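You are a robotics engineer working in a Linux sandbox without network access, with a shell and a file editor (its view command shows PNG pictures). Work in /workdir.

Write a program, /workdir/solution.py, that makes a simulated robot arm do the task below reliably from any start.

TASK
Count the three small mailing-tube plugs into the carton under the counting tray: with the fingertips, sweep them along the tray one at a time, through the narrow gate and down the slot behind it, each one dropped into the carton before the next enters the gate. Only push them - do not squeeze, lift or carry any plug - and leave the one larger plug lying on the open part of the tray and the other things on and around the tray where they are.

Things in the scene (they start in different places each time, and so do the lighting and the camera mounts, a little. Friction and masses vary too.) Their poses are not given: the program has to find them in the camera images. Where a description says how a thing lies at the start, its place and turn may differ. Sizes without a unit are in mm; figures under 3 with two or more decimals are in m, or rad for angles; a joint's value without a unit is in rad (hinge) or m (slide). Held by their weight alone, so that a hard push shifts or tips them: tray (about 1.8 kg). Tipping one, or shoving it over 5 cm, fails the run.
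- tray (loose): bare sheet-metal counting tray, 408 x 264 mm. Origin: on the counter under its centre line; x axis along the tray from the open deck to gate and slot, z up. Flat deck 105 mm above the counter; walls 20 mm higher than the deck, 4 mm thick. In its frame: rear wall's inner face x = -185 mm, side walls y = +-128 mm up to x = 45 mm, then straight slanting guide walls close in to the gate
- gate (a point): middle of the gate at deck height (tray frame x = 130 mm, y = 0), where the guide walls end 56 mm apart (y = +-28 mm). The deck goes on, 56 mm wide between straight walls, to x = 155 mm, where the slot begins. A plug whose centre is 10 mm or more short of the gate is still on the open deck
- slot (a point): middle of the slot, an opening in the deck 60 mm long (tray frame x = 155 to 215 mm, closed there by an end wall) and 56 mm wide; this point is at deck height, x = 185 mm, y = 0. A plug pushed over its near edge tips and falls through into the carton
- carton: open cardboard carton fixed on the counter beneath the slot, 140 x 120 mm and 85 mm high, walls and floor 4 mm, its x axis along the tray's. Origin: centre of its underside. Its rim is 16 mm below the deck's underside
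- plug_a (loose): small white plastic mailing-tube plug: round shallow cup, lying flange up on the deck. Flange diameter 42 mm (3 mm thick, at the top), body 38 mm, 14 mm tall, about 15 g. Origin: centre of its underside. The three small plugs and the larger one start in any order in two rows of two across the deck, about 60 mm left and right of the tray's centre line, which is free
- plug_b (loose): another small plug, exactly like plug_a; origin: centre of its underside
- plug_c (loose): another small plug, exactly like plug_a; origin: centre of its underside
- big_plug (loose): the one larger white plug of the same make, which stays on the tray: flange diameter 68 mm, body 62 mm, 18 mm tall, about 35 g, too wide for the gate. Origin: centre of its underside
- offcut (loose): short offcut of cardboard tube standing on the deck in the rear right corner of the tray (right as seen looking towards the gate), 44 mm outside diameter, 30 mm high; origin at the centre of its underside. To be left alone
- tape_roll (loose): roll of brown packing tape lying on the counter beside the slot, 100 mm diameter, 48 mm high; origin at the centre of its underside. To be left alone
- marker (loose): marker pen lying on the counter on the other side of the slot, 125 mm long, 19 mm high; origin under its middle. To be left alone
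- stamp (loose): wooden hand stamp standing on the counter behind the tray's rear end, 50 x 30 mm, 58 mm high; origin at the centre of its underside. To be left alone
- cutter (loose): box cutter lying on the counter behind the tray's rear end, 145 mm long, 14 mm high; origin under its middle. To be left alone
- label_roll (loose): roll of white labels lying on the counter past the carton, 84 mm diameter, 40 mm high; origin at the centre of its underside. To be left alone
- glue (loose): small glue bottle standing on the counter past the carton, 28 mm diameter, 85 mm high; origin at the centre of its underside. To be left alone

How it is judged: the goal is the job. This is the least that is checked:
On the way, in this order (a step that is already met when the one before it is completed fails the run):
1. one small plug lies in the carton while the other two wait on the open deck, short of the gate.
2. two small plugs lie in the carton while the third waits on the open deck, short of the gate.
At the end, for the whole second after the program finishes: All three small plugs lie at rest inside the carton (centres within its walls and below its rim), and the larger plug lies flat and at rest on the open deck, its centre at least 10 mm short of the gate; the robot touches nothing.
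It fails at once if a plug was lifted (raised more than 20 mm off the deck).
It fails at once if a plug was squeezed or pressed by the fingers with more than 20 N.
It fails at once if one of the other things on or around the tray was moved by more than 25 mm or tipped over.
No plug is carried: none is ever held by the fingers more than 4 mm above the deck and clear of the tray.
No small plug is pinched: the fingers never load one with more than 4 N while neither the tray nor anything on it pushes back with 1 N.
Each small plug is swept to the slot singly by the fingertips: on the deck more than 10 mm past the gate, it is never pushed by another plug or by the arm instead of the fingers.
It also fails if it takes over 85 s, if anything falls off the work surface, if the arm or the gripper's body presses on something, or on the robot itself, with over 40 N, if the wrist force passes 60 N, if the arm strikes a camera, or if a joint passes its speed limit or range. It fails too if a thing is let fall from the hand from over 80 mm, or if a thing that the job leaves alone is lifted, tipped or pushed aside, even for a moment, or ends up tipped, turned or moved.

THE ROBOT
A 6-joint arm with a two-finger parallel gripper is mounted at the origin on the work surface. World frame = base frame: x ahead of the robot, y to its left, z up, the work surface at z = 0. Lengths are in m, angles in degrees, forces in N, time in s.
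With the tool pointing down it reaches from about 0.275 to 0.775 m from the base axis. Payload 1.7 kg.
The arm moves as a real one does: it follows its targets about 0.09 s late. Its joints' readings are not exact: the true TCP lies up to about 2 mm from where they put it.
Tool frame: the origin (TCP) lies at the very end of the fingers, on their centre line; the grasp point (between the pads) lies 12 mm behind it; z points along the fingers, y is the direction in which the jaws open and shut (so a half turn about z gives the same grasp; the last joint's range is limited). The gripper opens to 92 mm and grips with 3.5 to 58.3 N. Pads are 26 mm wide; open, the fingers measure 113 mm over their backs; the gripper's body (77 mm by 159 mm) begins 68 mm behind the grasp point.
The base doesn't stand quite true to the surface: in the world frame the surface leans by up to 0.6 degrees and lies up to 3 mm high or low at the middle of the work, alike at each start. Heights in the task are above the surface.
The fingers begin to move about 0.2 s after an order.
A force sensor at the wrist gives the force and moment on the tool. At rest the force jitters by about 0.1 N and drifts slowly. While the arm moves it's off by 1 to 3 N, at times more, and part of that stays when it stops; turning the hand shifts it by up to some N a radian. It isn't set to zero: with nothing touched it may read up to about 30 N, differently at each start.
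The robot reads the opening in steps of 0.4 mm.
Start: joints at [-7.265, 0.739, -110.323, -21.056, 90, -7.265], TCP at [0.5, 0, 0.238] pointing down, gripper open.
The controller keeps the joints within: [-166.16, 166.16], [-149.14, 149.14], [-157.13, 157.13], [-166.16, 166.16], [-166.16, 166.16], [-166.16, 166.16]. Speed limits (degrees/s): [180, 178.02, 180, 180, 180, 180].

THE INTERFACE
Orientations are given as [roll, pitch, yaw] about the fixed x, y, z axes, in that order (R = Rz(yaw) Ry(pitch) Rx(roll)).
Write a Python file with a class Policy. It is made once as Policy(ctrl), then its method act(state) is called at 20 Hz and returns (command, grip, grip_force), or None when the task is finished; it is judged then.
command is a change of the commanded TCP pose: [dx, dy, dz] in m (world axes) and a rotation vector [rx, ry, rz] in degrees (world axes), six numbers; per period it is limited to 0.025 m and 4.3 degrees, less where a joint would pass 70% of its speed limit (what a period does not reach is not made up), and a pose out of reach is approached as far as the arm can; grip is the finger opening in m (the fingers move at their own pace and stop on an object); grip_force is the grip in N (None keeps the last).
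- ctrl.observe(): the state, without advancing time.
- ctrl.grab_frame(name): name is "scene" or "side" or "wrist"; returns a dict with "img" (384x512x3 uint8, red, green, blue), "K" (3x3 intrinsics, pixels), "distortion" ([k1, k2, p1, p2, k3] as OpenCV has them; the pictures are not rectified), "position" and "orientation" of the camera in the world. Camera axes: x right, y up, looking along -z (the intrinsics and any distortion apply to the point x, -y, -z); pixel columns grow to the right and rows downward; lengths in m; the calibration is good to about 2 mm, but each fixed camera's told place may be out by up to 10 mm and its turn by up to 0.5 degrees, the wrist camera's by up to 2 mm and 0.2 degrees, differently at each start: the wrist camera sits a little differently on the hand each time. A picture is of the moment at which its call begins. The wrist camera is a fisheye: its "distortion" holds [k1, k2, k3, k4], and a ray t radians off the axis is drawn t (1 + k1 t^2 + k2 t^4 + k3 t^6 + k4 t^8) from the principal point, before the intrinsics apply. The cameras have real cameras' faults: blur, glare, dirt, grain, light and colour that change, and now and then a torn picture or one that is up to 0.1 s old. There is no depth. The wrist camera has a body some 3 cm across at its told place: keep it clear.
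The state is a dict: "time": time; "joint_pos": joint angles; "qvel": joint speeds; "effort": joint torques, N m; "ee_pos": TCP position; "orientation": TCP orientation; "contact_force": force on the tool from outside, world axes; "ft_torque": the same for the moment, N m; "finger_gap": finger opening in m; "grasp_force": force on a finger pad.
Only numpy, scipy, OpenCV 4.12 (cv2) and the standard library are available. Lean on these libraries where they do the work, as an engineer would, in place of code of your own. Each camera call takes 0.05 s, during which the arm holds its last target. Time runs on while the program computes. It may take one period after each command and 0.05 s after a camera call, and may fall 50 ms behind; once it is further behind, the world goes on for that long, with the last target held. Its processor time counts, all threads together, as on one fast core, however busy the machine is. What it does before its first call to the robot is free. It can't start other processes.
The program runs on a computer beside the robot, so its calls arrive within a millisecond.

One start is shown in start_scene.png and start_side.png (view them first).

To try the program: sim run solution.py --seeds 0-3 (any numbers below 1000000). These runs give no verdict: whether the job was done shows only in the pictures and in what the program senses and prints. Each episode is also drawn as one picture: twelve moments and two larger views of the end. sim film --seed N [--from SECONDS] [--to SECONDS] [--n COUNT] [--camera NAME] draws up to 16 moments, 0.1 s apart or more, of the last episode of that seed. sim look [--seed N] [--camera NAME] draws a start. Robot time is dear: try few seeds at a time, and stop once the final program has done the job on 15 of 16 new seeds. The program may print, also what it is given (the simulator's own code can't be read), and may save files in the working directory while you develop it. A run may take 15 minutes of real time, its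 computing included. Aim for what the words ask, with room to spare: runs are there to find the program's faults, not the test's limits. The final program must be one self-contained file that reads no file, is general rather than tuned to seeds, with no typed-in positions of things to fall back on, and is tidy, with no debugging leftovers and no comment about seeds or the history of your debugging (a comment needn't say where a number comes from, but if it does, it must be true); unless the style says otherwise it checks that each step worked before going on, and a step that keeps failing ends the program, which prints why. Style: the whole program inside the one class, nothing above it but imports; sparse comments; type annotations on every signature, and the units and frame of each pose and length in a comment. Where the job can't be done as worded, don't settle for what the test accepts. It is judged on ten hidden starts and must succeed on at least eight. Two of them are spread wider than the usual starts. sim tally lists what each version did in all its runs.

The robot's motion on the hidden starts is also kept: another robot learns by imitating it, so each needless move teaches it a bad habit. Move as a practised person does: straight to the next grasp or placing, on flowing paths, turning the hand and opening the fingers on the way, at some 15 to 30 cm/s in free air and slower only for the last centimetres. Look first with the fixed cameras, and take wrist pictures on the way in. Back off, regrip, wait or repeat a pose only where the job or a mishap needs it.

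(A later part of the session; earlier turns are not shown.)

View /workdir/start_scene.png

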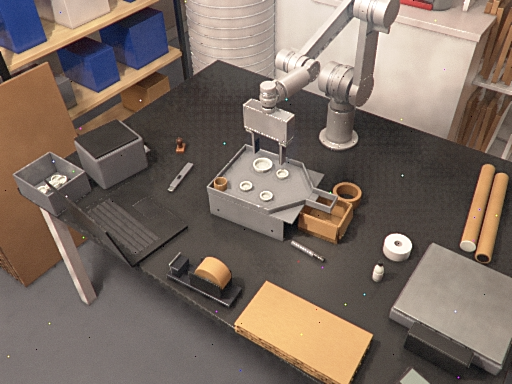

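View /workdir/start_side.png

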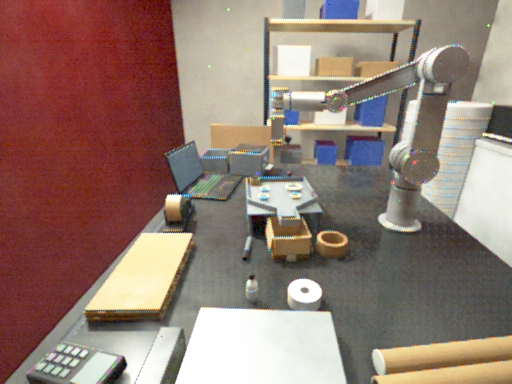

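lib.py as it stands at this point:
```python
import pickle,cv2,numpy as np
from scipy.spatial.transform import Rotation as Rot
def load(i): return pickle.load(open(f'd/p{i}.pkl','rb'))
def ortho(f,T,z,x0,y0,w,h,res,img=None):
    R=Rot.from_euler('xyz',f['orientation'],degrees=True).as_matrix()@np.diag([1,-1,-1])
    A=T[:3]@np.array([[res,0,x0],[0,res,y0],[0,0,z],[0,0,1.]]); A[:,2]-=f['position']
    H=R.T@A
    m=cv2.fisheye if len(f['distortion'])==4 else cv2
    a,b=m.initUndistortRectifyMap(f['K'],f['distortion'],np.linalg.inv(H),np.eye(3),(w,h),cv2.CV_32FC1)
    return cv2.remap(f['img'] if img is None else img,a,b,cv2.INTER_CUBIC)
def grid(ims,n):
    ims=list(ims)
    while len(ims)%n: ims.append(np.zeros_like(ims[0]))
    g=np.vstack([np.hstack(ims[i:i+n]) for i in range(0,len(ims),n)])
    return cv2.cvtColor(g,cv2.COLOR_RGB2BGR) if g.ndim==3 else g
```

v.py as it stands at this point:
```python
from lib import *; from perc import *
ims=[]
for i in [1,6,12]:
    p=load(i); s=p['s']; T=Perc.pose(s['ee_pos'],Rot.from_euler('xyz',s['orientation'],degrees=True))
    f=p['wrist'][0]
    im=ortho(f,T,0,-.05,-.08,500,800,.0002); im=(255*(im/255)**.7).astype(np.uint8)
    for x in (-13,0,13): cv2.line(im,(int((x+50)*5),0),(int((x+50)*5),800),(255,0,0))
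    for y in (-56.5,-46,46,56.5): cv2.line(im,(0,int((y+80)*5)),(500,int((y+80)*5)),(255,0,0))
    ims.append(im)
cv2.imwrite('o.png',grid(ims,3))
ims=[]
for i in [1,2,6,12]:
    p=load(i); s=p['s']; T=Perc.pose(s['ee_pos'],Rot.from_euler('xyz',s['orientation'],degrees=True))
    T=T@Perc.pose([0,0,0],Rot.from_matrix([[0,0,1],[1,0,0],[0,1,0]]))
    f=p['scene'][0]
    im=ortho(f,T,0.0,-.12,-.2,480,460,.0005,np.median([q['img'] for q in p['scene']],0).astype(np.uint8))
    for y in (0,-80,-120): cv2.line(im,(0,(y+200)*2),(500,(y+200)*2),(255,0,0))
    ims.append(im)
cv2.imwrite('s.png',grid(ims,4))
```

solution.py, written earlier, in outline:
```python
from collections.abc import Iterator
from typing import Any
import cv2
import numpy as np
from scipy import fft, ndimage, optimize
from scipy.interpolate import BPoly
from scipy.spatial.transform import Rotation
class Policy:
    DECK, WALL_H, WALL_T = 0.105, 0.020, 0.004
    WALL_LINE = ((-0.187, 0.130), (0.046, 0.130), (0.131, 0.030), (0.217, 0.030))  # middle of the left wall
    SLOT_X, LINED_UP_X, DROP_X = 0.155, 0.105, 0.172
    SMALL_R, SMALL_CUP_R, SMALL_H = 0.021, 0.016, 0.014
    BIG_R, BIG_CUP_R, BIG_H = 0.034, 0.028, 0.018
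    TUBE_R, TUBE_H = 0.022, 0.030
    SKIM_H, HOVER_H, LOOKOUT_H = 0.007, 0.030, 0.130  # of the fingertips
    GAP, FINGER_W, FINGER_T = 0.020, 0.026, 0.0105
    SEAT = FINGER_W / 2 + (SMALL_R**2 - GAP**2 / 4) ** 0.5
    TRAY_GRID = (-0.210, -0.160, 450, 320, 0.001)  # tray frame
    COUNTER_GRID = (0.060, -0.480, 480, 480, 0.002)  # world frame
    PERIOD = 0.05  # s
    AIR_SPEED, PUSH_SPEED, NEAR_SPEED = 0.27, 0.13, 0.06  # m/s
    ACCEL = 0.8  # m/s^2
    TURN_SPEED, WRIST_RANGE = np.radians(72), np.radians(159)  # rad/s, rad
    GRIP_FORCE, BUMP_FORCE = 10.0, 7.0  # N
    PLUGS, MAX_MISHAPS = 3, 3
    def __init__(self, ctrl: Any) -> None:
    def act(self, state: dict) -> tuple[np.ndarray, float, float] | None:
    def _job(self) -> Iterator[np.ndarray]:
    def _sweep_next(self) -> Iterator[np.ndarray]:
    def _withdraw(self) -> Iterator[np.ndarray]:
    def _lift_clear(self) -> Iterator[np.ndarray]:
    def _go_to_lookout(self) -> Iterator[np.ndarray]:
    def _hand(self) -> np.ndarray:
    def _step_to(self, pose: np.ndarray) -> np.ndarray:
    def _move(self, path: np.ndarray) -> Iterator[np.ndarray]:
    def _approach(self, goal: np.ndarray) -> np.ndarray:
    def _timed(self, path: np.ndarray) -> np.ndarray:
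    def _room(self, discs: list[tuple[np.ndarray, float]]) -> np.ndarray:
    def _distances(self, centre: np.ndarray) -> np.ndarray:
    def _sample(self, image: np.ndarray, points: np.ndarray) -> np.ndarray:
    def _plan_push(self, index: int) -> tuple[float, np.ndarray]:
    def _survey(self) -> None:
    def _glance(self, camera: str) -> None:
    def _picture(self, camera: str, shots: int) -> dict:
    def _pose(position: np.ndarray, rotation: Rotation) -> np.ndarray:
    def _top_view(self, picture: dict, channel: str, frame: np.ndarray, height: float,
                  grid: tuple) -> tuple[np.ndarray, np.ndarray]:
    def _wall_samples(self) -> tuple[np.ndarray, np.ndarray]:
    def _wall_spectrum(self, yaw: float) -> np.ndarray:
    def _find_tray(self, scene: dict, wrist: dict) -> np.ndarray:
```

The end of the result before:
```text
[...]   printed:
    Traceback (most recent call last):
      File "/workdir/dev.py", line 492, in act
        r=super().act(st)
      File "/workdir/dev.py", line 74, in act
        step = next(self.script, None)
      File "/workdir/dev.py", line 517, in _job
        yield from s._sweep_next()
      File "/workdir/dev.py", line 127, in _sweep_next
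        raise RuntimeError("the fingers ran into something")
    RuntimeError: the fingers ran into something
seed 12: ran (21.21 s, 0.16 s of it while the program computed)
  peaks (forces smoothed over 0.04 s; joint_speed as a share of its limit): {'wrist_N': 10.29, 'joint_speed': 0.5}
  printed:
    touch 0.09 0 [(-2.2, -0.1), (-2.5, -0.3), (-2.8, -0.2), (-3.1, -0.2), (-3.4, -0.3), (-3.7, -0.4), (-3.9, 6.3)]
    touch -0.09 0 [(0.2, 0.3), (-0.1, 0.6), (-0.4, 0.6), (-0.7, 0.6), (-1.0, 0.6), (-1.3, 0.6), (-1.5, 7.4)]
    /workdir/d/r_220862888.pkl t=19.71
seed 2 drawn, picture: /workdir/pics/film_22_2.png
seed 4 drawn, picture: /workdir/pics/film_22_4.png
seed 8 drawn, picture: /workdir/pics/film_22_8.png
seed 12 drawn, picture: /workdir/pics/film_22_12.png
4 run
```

```bash
cd /workdir; sim film --seed 8 --from 8.5 --to 10.07 --n 16 --camera wrist; ls -t pics | head -2
```

```text
picture: /workdir/pics/part_0_8.png
part_0_8.png
film_22_12.png
```

View /workdir/pics/part_0_8.png

View /workdir/pics/film_22_8.png

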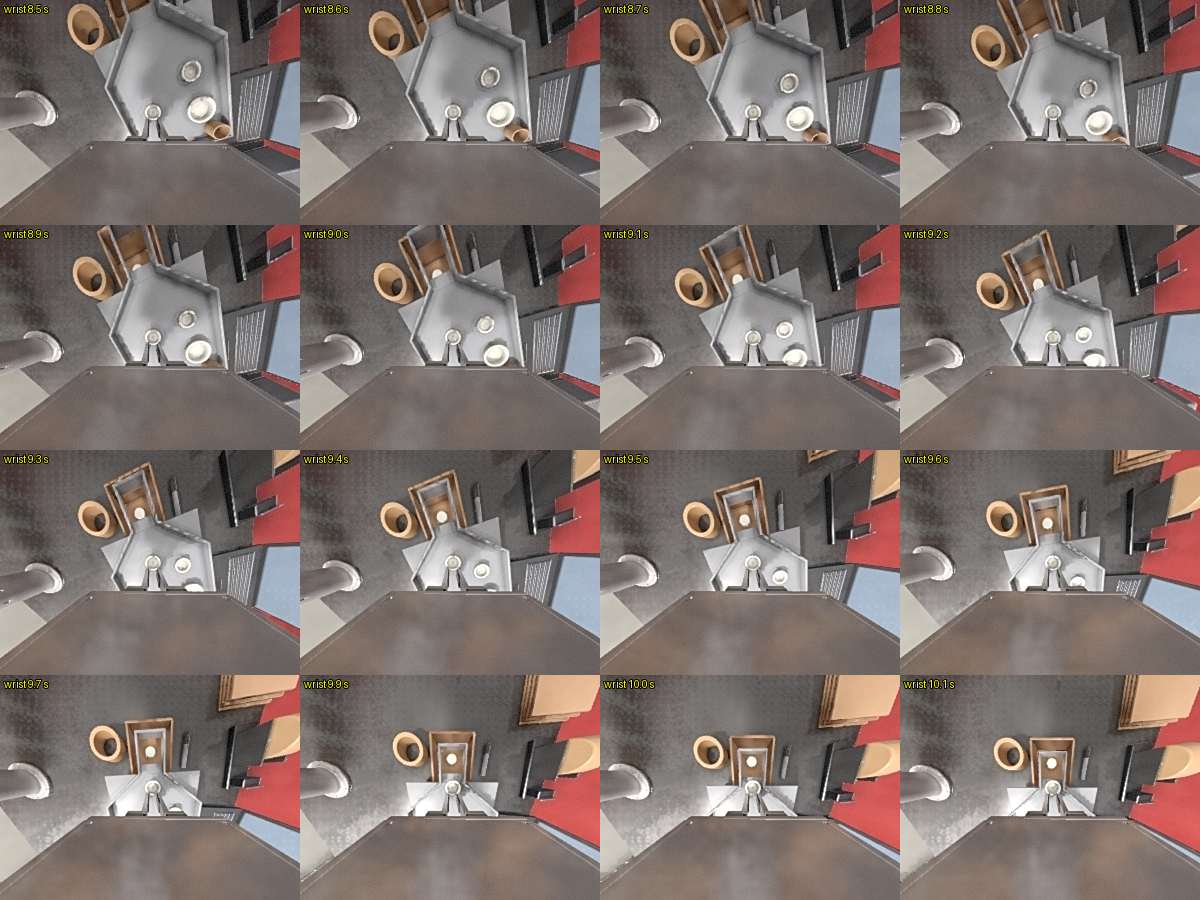

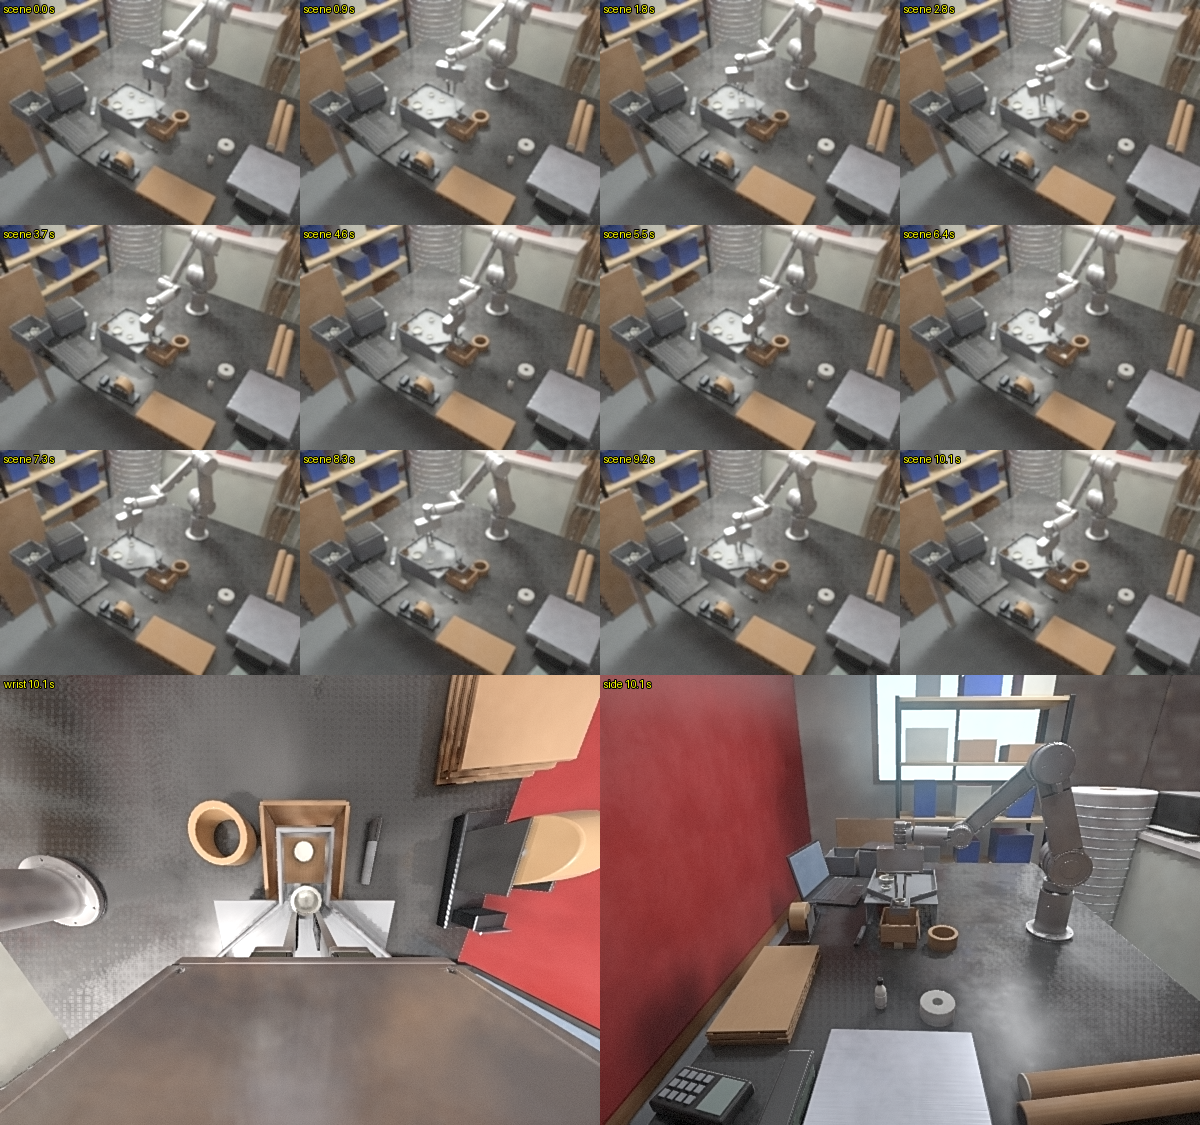

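```bash
cd /workdir; cat > exp2.txt <<'E'

_B3=Policy
class Policy(_B3):
    def _job(s):
        try: yield from super()._job()
        except RuntimeError as e:
            print(e); s.ctrl.grab_frame('wrist')
            yield from [np.zeros(4)]*4
E
cat solution.py wrap.txt exp.txt exp2.txt > dev.py; sim run dev.py --seeds 8; python3 - <<'E'
import cv2,numpy as np
a=cv2.imread('pics/film_22_8.png')[790:970,220:400]; b=cv2.imread('pics/part_0_8.png')
cv2.imwrite('o.png',np.hstack([cv2.resize(a,(720,720),interpolation=cv2.INTER_CUBIC)]+[cv2.resize(b[750:830,x+133:x+173],(360,720),interpolation=cv2.INTER_CUBIC) for x in (0,300,600,900)]))
E
```

View /workdir/o.png

```text
seed 8: ran (11.72 s, 0.12 s of it while the program computed)
  peaks (forces smoothed over 0.04 s; joint_speed as a share of its limit): {'wrist_N': 11.13, 'joint_speed': 0.5}
  printed:
    the fingers ran into something
    /workdir/d/r_220922183.pkl t=10.32
seed 8 drawn, picture: /workdir/pics/film_23_8.png
1 run
```

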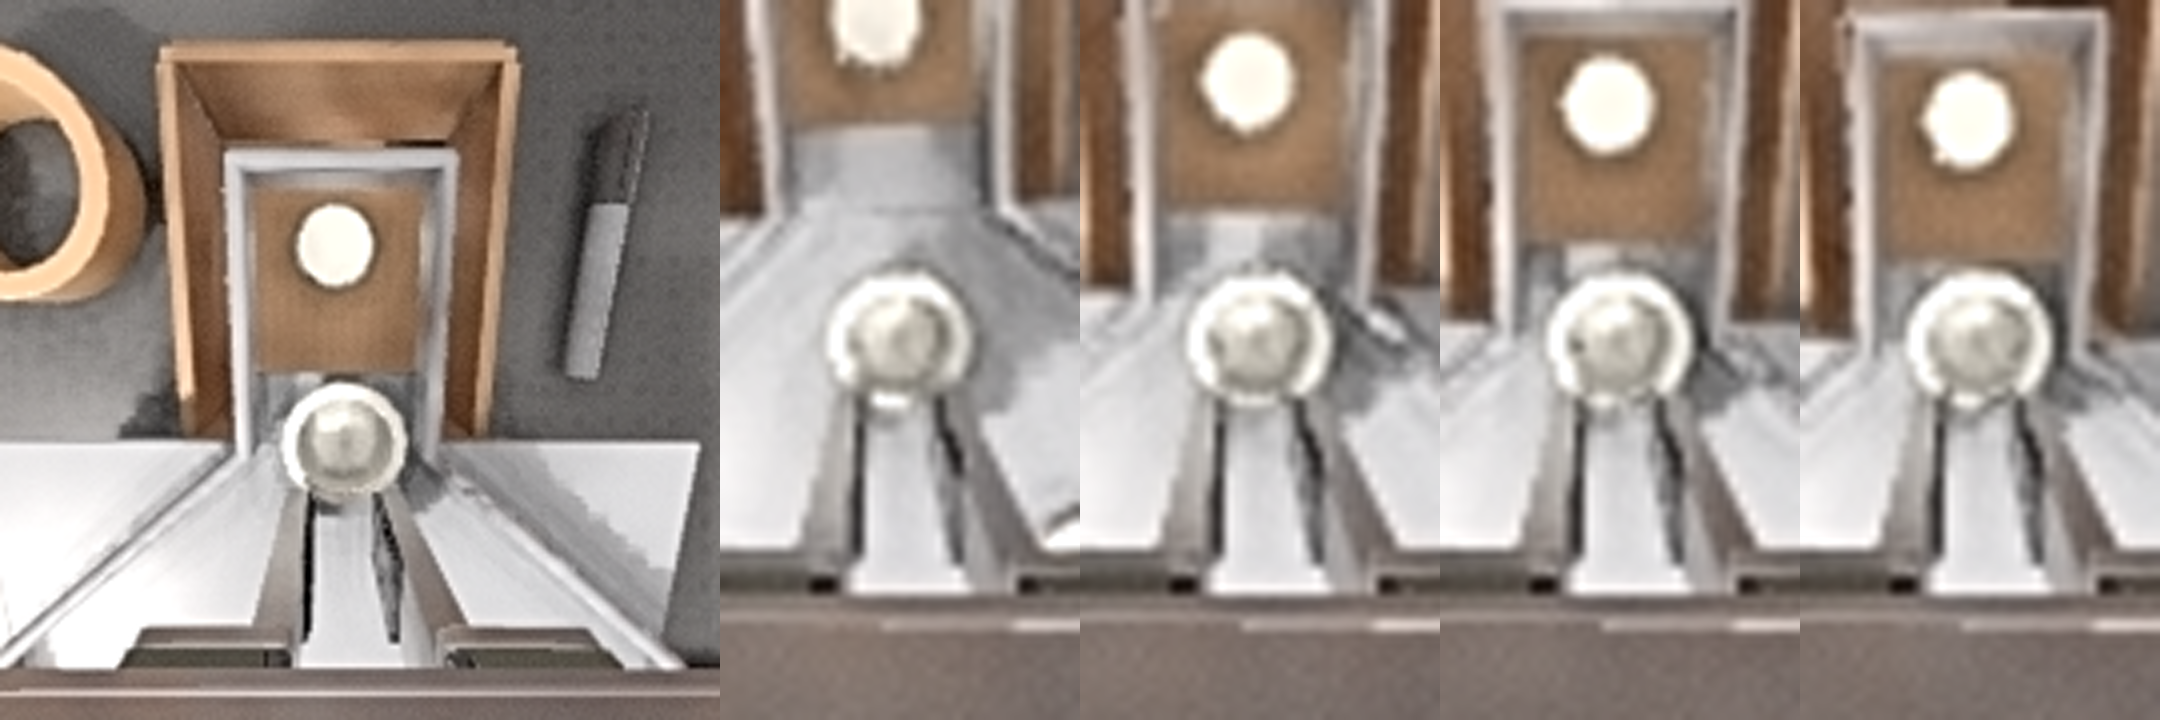

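```bash
cd /workdir; cat > an5.py <<'E'
from lib import *; import sys
np.set_printoptions(precision=1,suppress=True,linewidth=200)
r=pickle.load(open(sys.argv[1],'rb')); L=r['log']; T=L[-1]['tray']; print(Rot.from_matrix(T[:3,:3]).as_euler('ZYX',degrees=True),T[:3,3]*1e3)
L=[l for l in L if float(sys.argv[2])<=l['time']<=float(sys.argv[3])]; F0=L[0]['contact_force']
for l in L: print('%.2f'%l['time'],(l['ee_pos']-T[:3,3])@T[:3,:3]*1e3-[0,0,105],(l['contact_force']-F0)@T[:3,:3],round(l['grasp_force'],2),l['finger_gap'])
E
python3 an5.py d/r_220922183.pkl 8 11
```

```text
[88.8  0.  -0.1] [ 532.8 -133.3    2.1]
8.03 [-119.9   75.7   11.2] [0. 0. 0.] 0.0 0.019812
8.07 [-119.7   76.     8.4] [-0.3 -0.  -0.3] 0.0 0.019812
8.12 [-119.    76.3    6.5] [-0.6  0.7 -0.5] 0.0 0.019812
8.18 [-116.9   75.8    6. ] [-1.1  0.7  0.2] 0.0 0.019812
8.22 [-113.3   74.3    5.6] [-1.2  0.7  0. ] 0.03 0.019812
8.28 [-108.    72.4    5.2] [-0.3  0.1 -0. ] 0.03 0.019812
8.32 [-101.7   70.1    5.2] [-0.3 -0.3 -0.3] 0.02 0.019812
8.38 [-95.1  67.7   5.5] [-0.3  0.3 -0.5] 0.02 0.019812
8.43 [-88.6  65.2   5.9] [ 0.2  0.2 -0.3] 0.02 0.019812
8.47 [-82.4  62.9   6.2] [ 0.2 -0.1 -0.5] 0.02 0.019812
8.53 [-76.3  60.6   6.3] [-0.   0.7 -0. ] 0.02 0.019812
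8.57 [-70.3  58.3   6.3] [-0.6  0.4 -0.5] 0.02 0.019812
8.62 [-64.2  56.1   6.3] [-0.1  0.3  0.7] 0.02 0.019812
8.68 [-58.2  53.9   6.2] [ 0.1 -0.3 -0.3] 0.02 0.019812
8.72 [-52.2  51.6   6.2] [ 0.2  0.  -0.2] 0.02 0.019812
8.78 [-46.1  49.5   6.2] [ 0.2  0.5 -0.1] 0.02 0.019812
8.82 [-40.   47.4   6.2] [-0.1  0.1 -0.4] 0.02 0.019812
8.88 [-33.8  45.4   6.3] [ 0.2 -0.2 -0.6] 0.02 0.019812
8.93 [-27.8  43.    6.7] [ 0.  -0.2 -1. ] 0.02 0.019812
8.97 [-22.   40.1   7.8] [-0.4 -0.3 -0.5] 0.02 0.019812
9.03 [-16.3  36.9   8.7] [-0.5 -0.2 -0.2] 0.0 0.019812
9.07 [-10.5  33.9   9.1] [-0.7  0.2  0.6] 0.01 0.019812
9.12 [-4.6 31.1  9.2] [-2.1  0.2  3.6] 1.82 0.019812
9.18 [ 1.1 28.2  9.3] [-1.5  0.8  3.5] 1.73 0.019812
9.22 [ 7.  25.5  9.2] [-1.2  0.8  3.9] 2.14 0.019812
9.28 [12.9 22.8  9.1] [-0.6  1.   5.1] 2.55 0.019812
9.32 [18.7 20.1  9. ] [-1.4  0.5  5.8] 2.83 0.019812
9.38 [24.5 17.3  8.9] [-1.1  0.1  6.5] 2.77 0.019812
9.43 [30.3 14.5  8.9] [-1.3  0.6  4.4] 2.7 0.019812
9.47 [36.1 11.7  8.9] [-0.6  0.9  4.5] 2.64 0.019812
9.53 [42.   8.9  8.8] [-0.4  1.2  5.2] 2.6 0.019812
9.57 [47.8  6.3  8.8] [-0.8  0.1  5.6] 2.55 0.019812
9.62 [53.8  3.9  8.8] [-1.3 -0.2  5.2] 2.51 0.019812
9.68 [59.9  1.8  8.7] [-1.9  0.2  5.2] 2.48 0.019812
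9.72 [66.1  0.1  8.7] [-1.   0.1  5.4] 2.44 0.019812
9.78 [72.4 -1.   8.6] [-1.  -0.8  5.4] 2.48 0.019812
9.82 [78.8 -1.5  8.6] [-0.7 -1.1  5. ] 2.36 0.019812
9.88 [85.2 -1.9  8.5] [-0.7 -0.7  5.3] 2.45 0.019812
9.93 [91.2 -2.   8.3] [-0.9 -0.7  7.8] 3.91 0.019812
9.97 [96.2 -2.   8.1] [-2.1 -0.2  9.5] 4.83 0.019812
10.03 [100.5  -2.1   8. ] [-2.1 -0.3 10.1] 5.1 0.019812
10.07 [104.6  -2.2   7.9] [-2.3  0.2 10.8] 5.38 0.019812
10.18 [111.1  -2.2   7.8] [-1.6 -0.3 10.6] 5.26 0.019812
10.22 [111.9  -2.2   7.8] [-2.  -0.5 10.5] 5.23 0.019812
10.28 [112.   -2.1   7.8] [-2.1 -0.5 10.6] 5.23 0.019812
10.32 [112.   -2.1   7.8] [-2.2 -0.5 10.4] 5.22 0.019812
```

```bash
cd /workdir; cat > an6.py <<'E'
from lib import *; import sys,glob
np.set_printoptions(precision=2,suppress=True,linewidth=200)
X=[];Y=[]
for fn in sorted(glob.glob('d/r_*.pkl')):
    L=pickle.load(open(fn,'rb'))['log']; T=L[-1]['tray']
    t=np.array([l['time'] for l in L]); p=np.array([l['ee_pos'] for l in L]); g=np.array([l['target'] for l in L]); tc=np.r_[t[1:]-.05,t[-1]+1]
    G=lambda d: np.column_stack([np.interp(t-d,tc+.05,c) for c in g.T])[:,:3]
    e=p-G(.095); v=(G(.09)-G(.14))/.05
    u=(p[:,0]+1j*p[:,1]); u/=abs(u)
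    def rt(w): c=(w[:,0]+1j*w[:,1])/u; return np.c_[c.real,c.imag,w[:,2]]
    h=(G(.1)-T[:3,3])@T[:3,2]-.105; V=rt(v)
    low=(h<.0075)&(h>.0055)&(np.abs(V[:,2])<.01)&(np.hypot(V[:,0],V[:,1])>.02)
    X.append(V[low]); Y.append(rt(e)[low])
X=np.vstack(X)*1e3;Y=np.vstack(Y)*1e3
im=np.full((600,1500,3),255,np.uint8)
for k in range(3):
    for v,e in zip(X,Y): cv2.circle(im,(int(500*k+250+v[0]*1.7),int(300-e[k]*60)),2,(0,0,0),-1)
    cv2.line(im,(500*k+250,0),(500*k+250,600),(0,0,255))
for y in range(-4,5): cv2.line(im,(0,300+60*y),(1500,300+60*y),(200,200,200) if y else (0,0,255))
cv2.imwrite('o.png',im)
A=np.c_[X[:,0]/100,np.tanh(X[:,0]/10),np.ones(len(X))]; m=np.linalg.lstsq(A,Y[:,2],rcond=None)[0]; r=Y[:,2]-A@m; print(m,Y[:,2].std(),r.std(),r.min(),r.max())
E
python3 an6.py
cat > t3.py <<'E'
from lib import *; from solution import Policy; import glob
np.set_printoptions(precision=1,suppress=True,linewidth=200)
class C:
    def observe(s): return s.st
    def grab_frame(s,n): return s.f
c=C(); P=Policy(c)
true=lambda p:-.0027-.0092*p[1]+.004*(p[0]-.53)
def err(T): return np.array([(lambda p:p[2]-true(p))((T@[x,y,0,1])) for x,y in[(-.11,.08),(-.11,-.08),(0,0),(.13,0)]])*1e3
for fn in sorted(glob.glob('d/r_*.pkl')):
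    r=pickle.load(open(fn,'rb')); T0=r['log'][-1]['tray']; print(fn,'start',err(T0)); last=-9
    for n,st,f in r['frames'][6:]:
        if n!='wrist' or st['time']-last<1: continue
        last=st['time']; c.st,c.f=st,f; pic=P._picture('wrist',1)
        T,_=P._fit_tray(pic,T0,.026,True); T,s=P._fit_tray(pic,T,.006,False)
        d=(np.linalg.inv(T0)@T@[.13,0,0,1]-[.13,0,0,1])[:2]*1e3
        print('   t %.1f z %.0f v %.0f sup %.2f'%(st['time'],st['ee_pos'][2]*1e3-105,np.abs(st['qvel']).max(),s),err(T),'gate shift',d)
E
python3 t3.py
```

View /workdir/o.png

```text
[ 1.03  0.51 -0.45] 1.3706758370726886 0.9151231478174854 -2.90308435385463 3.6217025047358216
d/r_220669766.pkl start [2.8 2.9 3.1 3.5]
   t 0.9 z 113 v 78 sup 0.71 [ 3.5 -1.9  2.3  4. ] gate shift [-0.5  1.2]
   t 4.8 z 49 v 70 sup 0.53 [3.3 2.9 3.1 3.2] gate shift [-1.2 -0. ]
   t 9.2 z 46 v 46 sup 0.52 [2.2 1.5 3.1 4.5] gate shift [-0.9 -3.7]
   t 14.2 z 79 v 4 sup 0.55 [1.9 4.6 3.1 2.9] gate shift [-1.1 -3.1]
d/r_220670958.pkl start [1.7 1.9 2.7 3.7]
   t 0.9 z 112 v 85 sup 0.74 [1.1 2.5 2.3 2.8] gate shift [-0.2  1.1]
   t 4.7 z 48 v 33 sup 0.44 [4.  4.4 3.1 1.8] gate shift [-3.7  1.5]
   t 9.4 z 55 v 58 sup 0.48 [4.  5.4 3.9 3.1] gate shift [-2.7  0.1]
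   t 14.7 z 81 v 6 sup 0.56 [1.4 4.1 2.8 2.8] gate shift [-2.  -2.3]
d/r_220859760.pkl start [1.6 1.1 1.7 2.1]
   t 0.8 z 119 v 62 sup 0.88 [1.5 0.6 1.4 1.9] gate shift [-0.1  1.2]
   t 3.7 z 5 v 3 sup 0.18 [  4.5  24.6   2.4 -11.9] gate shift [-13.5 -36.2]
   t 4.8 z 5 v 0 sup 0.19 [3.8 3.1 3.4 3.2] gate shift [-1.2 -1.8]
   t 6.2 z 41 v 58 sup 0.41 [1.3 1.5 2.1 2.9] gate shift [-0.6 -2.7]
   t 9.4 z 5 v 3 sup 0.11 [8.  9.  9.  9.4] gate shift [ 0.1 -9.6]
   t 10.5 z 5 v 0 sup 0.18 [-17.9   8.   -8.1 -11.8] gate shift [ -6.6 -39.2]
   t 19.2 z 80 v 5 sup 0.67 [2.  2.  2.1 2.2] gate shift [-0.8 -1.6]
d/r_220862888.pkl start [1.4 0.8 2.6 4.3]
   t 0.9 z 115 v 32 sup 0.79 [0.8 0.4 1.9 3.3] gate shift [0.3 0.9]
   t 4.0 z 6 v 5 sup 0.19 [-3.5 -1.7  0.5  4.1] gate shift [ 2.2 -1.5]
   t 5.1 z 6 v 0 sup 0.21 [0.8 0.4 2.7 5.2] gate shift [ 1.  -0.1]
   t 6.6 z 46 v 80 sup 0.38 [2.9 4.  4.5 5.7] gate shift [ 0.2 -0.9]
   t 9.8 z 6 v 5 sup 0.25 [ 13.5 -30.5  -3.4   2.7] gate shift [11.1 31. ]
   t 10.9 z 6 v 0 sup 0.21 [ 0.1 -0.3  2.2  5. ] gate shift [ 1.2 -0.1]
   t 19.8 z 78 v 6 sup 0.67 [3.4 3.3 3.3 3.3] gate shift [-0.5  1.4]
d/r_220863684.pkl start [-0.3 -0.   0.3  0.8]
   t 0.8 z 115 v 29 sup 0.81 [-2.  -2.8 -0.7  1.4] gate shift [0.4 1.6]
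   t 3.8 z 4 v 5 sup 0.07 [-4.1 -3.3 -3.1 -2.5] gate shift [3.2 3.5]
   t 4.8 z 3 v 0 sup 0.19 [-2.9 -2.4  0.1  3.2] gate shift [ 2.5 -1.9]
   t 6.5 z 44 v 44 sup 0.42 [ 1.4  2.4  0.9 -0.3] gate shift [-2.2 -1.3]
   t 10.3 z 4 v 5 sup 0.14 [-15.  -11.8 -12.6 -11.6] gate shift [2.7 1.4]
   t 11.4 z 3 v 0 sup 0.19 [-2.7 -2.3  0.2  3.3] gate shift [ 2.5 -1.9]
   t 19.6 z 78 v 5 sup 0.67 [-0.3  0.8 -0.2 -0.6] gate shift [-0.4  0.9]
d/r_220922183.pkl start [2.8 2.5 3.6 4.7]
   t 0.9 z 116 v 87 sup 0.82 [2.  2.5 3.  3.9] gate shift [-0.4 -0. ]
   t 3.9 z 9 v 3 sup 0.19 [1.3 2.5 3.1 4.4] gate shift [ 0.5 -0.1]
   t 5.0 z 9 v 0 sup 0.19 [0.6 2.3 2.8 4.3] gate shift [ 0.7 -0.5]
   t 6.6 z 52 v 29 sup 0.38 [3.7 4.7 2.6 0.7] gate shift [-3.3  0.3]
   t 10.1 z 10 v 9 sup 0.34 [6.  5.3 5.7 5.8] gate shift [-1.1  1.3]
```

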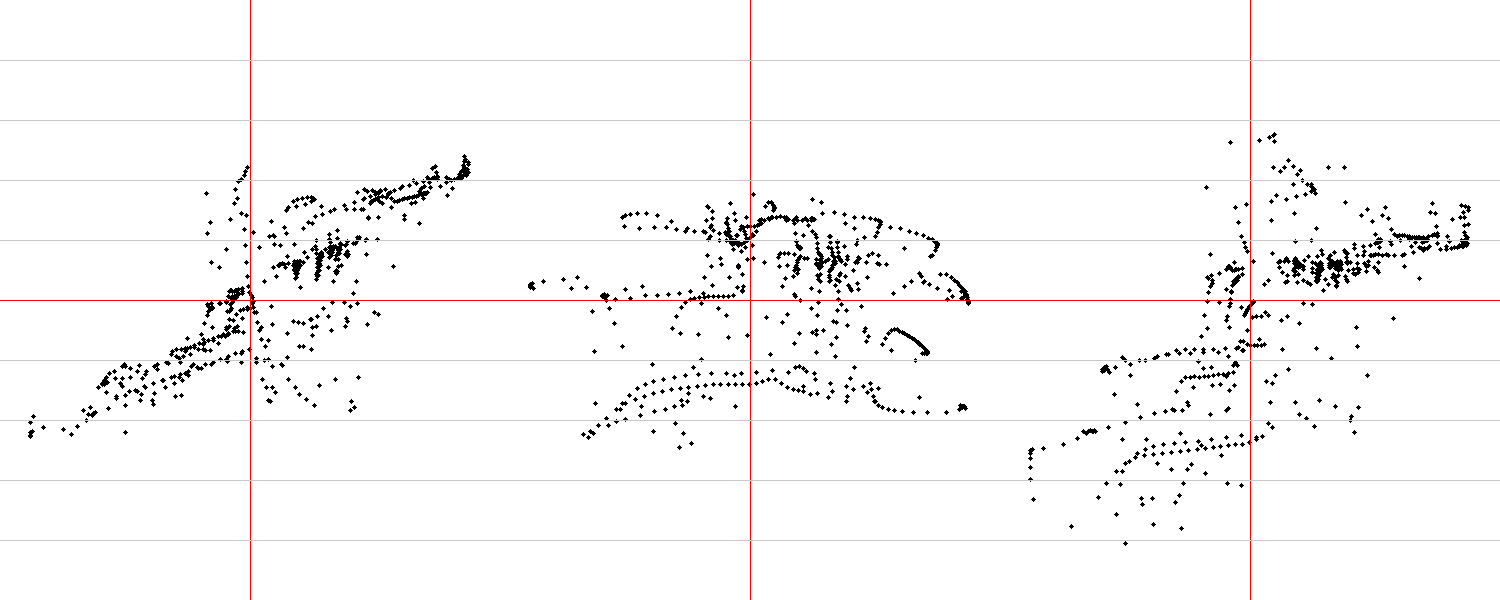

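```bash
cd /workdir; cat > exp3.txt <<'E'

_B2=Policy
class Policy(_B2):
    def touch(s,x,y):
        h=s._hand(); yield from s._move(s._approach(np.r_[x,y,s.DECK+.003,h[3]]))
        yield from [np.zeros(4)]*5
        f0=s.state['contact_force'][2]
        for k in range(60):
            yield np.array([0,0,-.0003,0])
            if s.state['contact_force'][2]-f0>3: break
        print('TOUCH',*np.round(s.state['ee_pos']-[0,0,.105],5))
        yield from s._move(np.linspace(s._hand(),s._hand()+[0,0,.04,0],10))
    def _job(s):
        s._survey()
        yield from s.touch(.09,0)
        yield from s.touch(-.15,.085)
        yield from s.touch(-.04,0)
E
cat solution.py wrap.txt exp3.txt > dev.py; sim run dev.py --seeds 8,9,3 | tee touch.log | grep -v drawn
cat > v.py <<'E'
from lib import *
rows=[]
for fn in ['d/r_220859760.pkl','d/r_220862888.pkl','d/r_220863684.pkl','d/r_220922183.pkl']:
    r=pickle.load(open(fn,'rb')); T=r['log'][-1]['tray']
    fs=[(st['time'],f) for n,st,f in r['frames'] if n=='wrist' and st['ee_pos'][2]<.12]
    for k in range(0,len(fs)-13,14): rows+=[ortho(f,T,.01,.115,-.07,140,140,.0012) for t,f in fs[k:k+14]]
cv2.imwrite('o.png',grid(rows,14))
E
python3 v.py
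```

View /workdir/o.png

```text
seed 8: ran (12.44 s, 0.14 s of it while the program computed)
  peaks (forces smoothed over 0.04 s; joint_speed as a share of its limit): {'wrist_N': 9.94, 'joint_speed': 0.22}
  printed:
    TOUCH 0.53492 -0.04327 -0.00239
    TOUCH 0.44468 -0.28173 -0.00052
    TOUCH 0.53208 -0.17323 -0.00121
    /workdir/d/r_221050296.pkl t=11.04
seed 9: ran (11.88 s, 0.08 s of it while the program computed)
  peaks (forces smoothed over 0.04 s; joint_speed as a share of its limit): {'wrist_N': 12.69, 'joint_speed': 0.24}
  printed:
    TOUCH 0.55845 0.05845 -0.00323
    TOUCH 0.51223 -0.19195 -0.00108
    TOUCH 0.57889 -0.06993 -0.00198
    /workdir/d/r_221050704.pkl t=10.48
seed 3: ran (12.5 s)
  peaks (forces smoothed over 0.04 s; joint_speed as a share of its limit): {'wrist_N': 10.32, 'joint_speed': 0.18}
  printed:
    TOUCH 0.55479 0.16688 -0.00421
    TOUCH 0.48203 -0.0774 -0.00228
    TOUCH 0.5613 0.03687 -0.00299
    /workdir/d/r_221050955.pkl t=11.10
3 run
```

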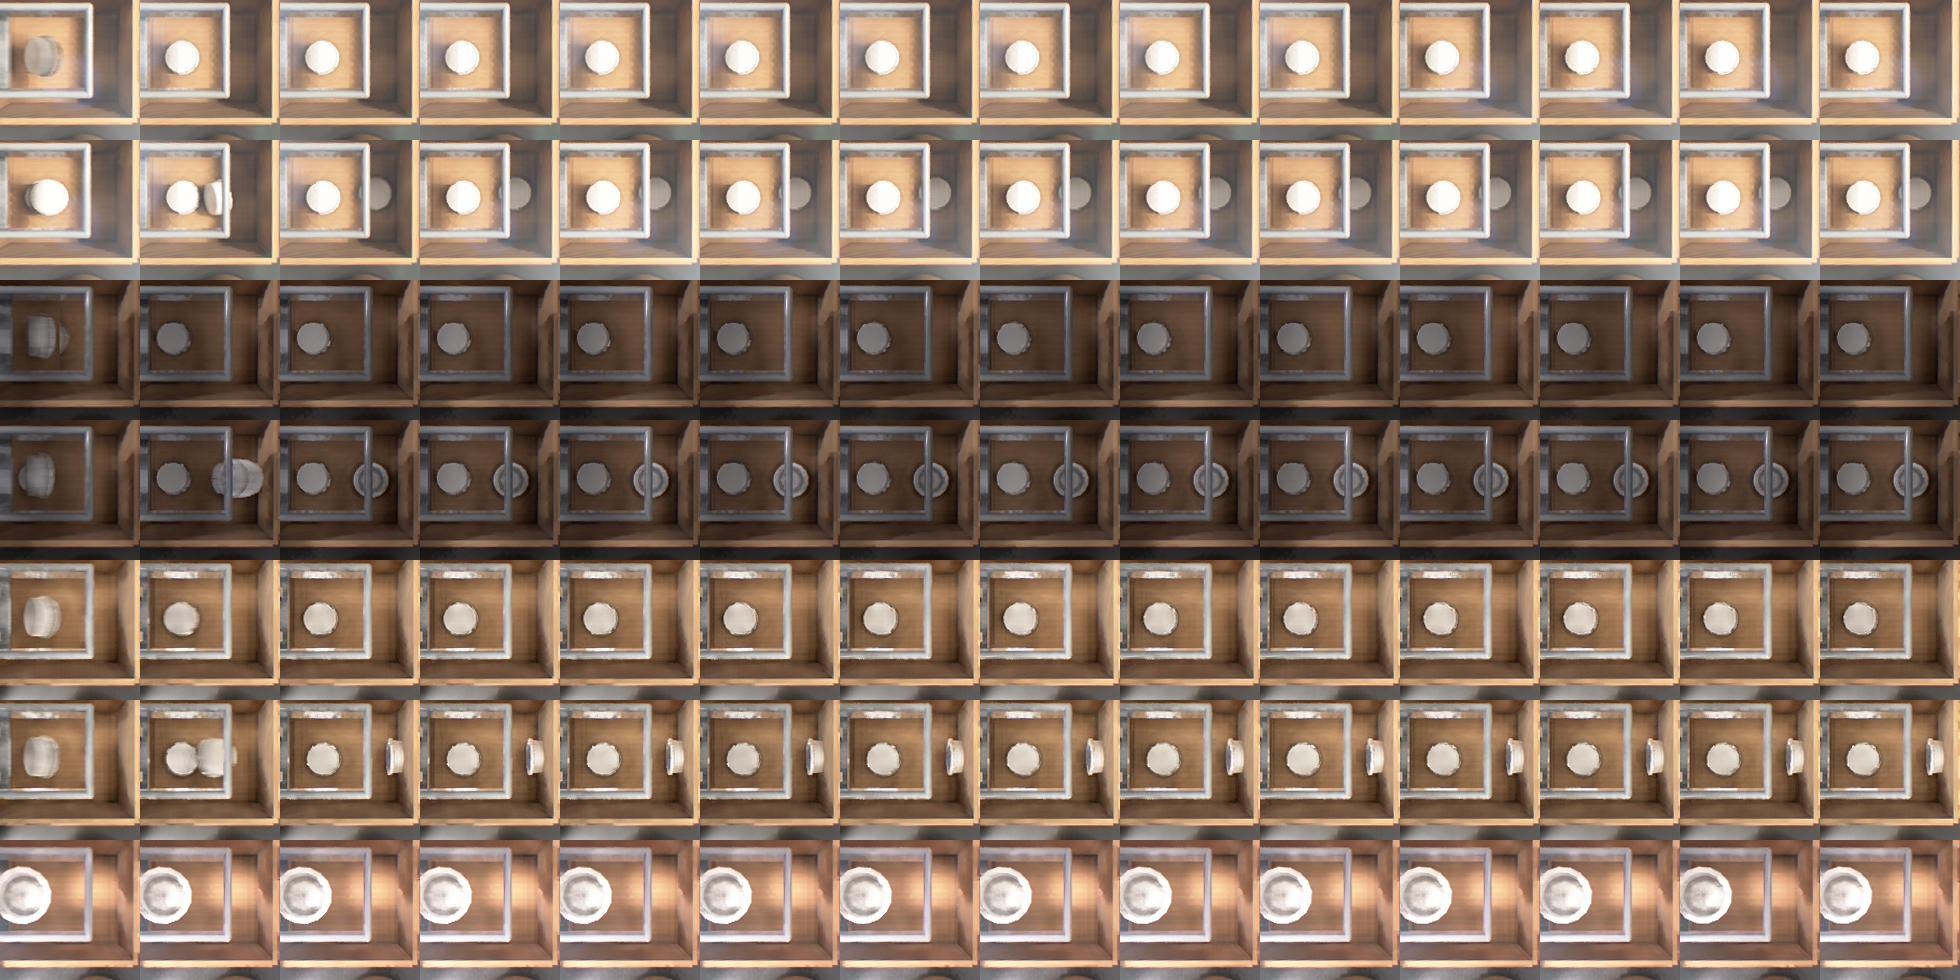

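```bash
cd /workdir; python3 - <<'E'
import numpy as np,pickle
P=[list(map(float,l.split()[1:])) for l in open('touch.log') if 'TOUCH' in l]
for fn,zs in [('d/r_220859760.pkl',(-2.05,-1.5)),('d/r_220863684.pkl',(-.75,0)),('d/r_220862888.pkl',(-3.85,-1.45))]:
    T=pickle.load(open(fn,'rb'))['log'][-1]['tray']
    for x,z in zip((.09,-.09),zs): P.append((T@[x,0,.105+z/1e3,1])[:3]-[0,0,.105])
P=np.array(P); A=np.c_[P[:,:2],np.ones(len(P))]; m=np.linalg.lstsq(A,P[:,2],rcond=None)[0]
print(m,np.degrees(np.hypot(*m[:2])),((P[:,2]-A@m)*1e3).round(2))
E
```

```text
[ 0.00394862 -0.00915367 -0.00488063] 0.5711827419766876 [-0.02  0.03 -0.02 -0.02  0.02 -0.03  0.01 -0.01  0.01  0.04  0.01 -0.01
 -0.    0.01 -0.03]
```

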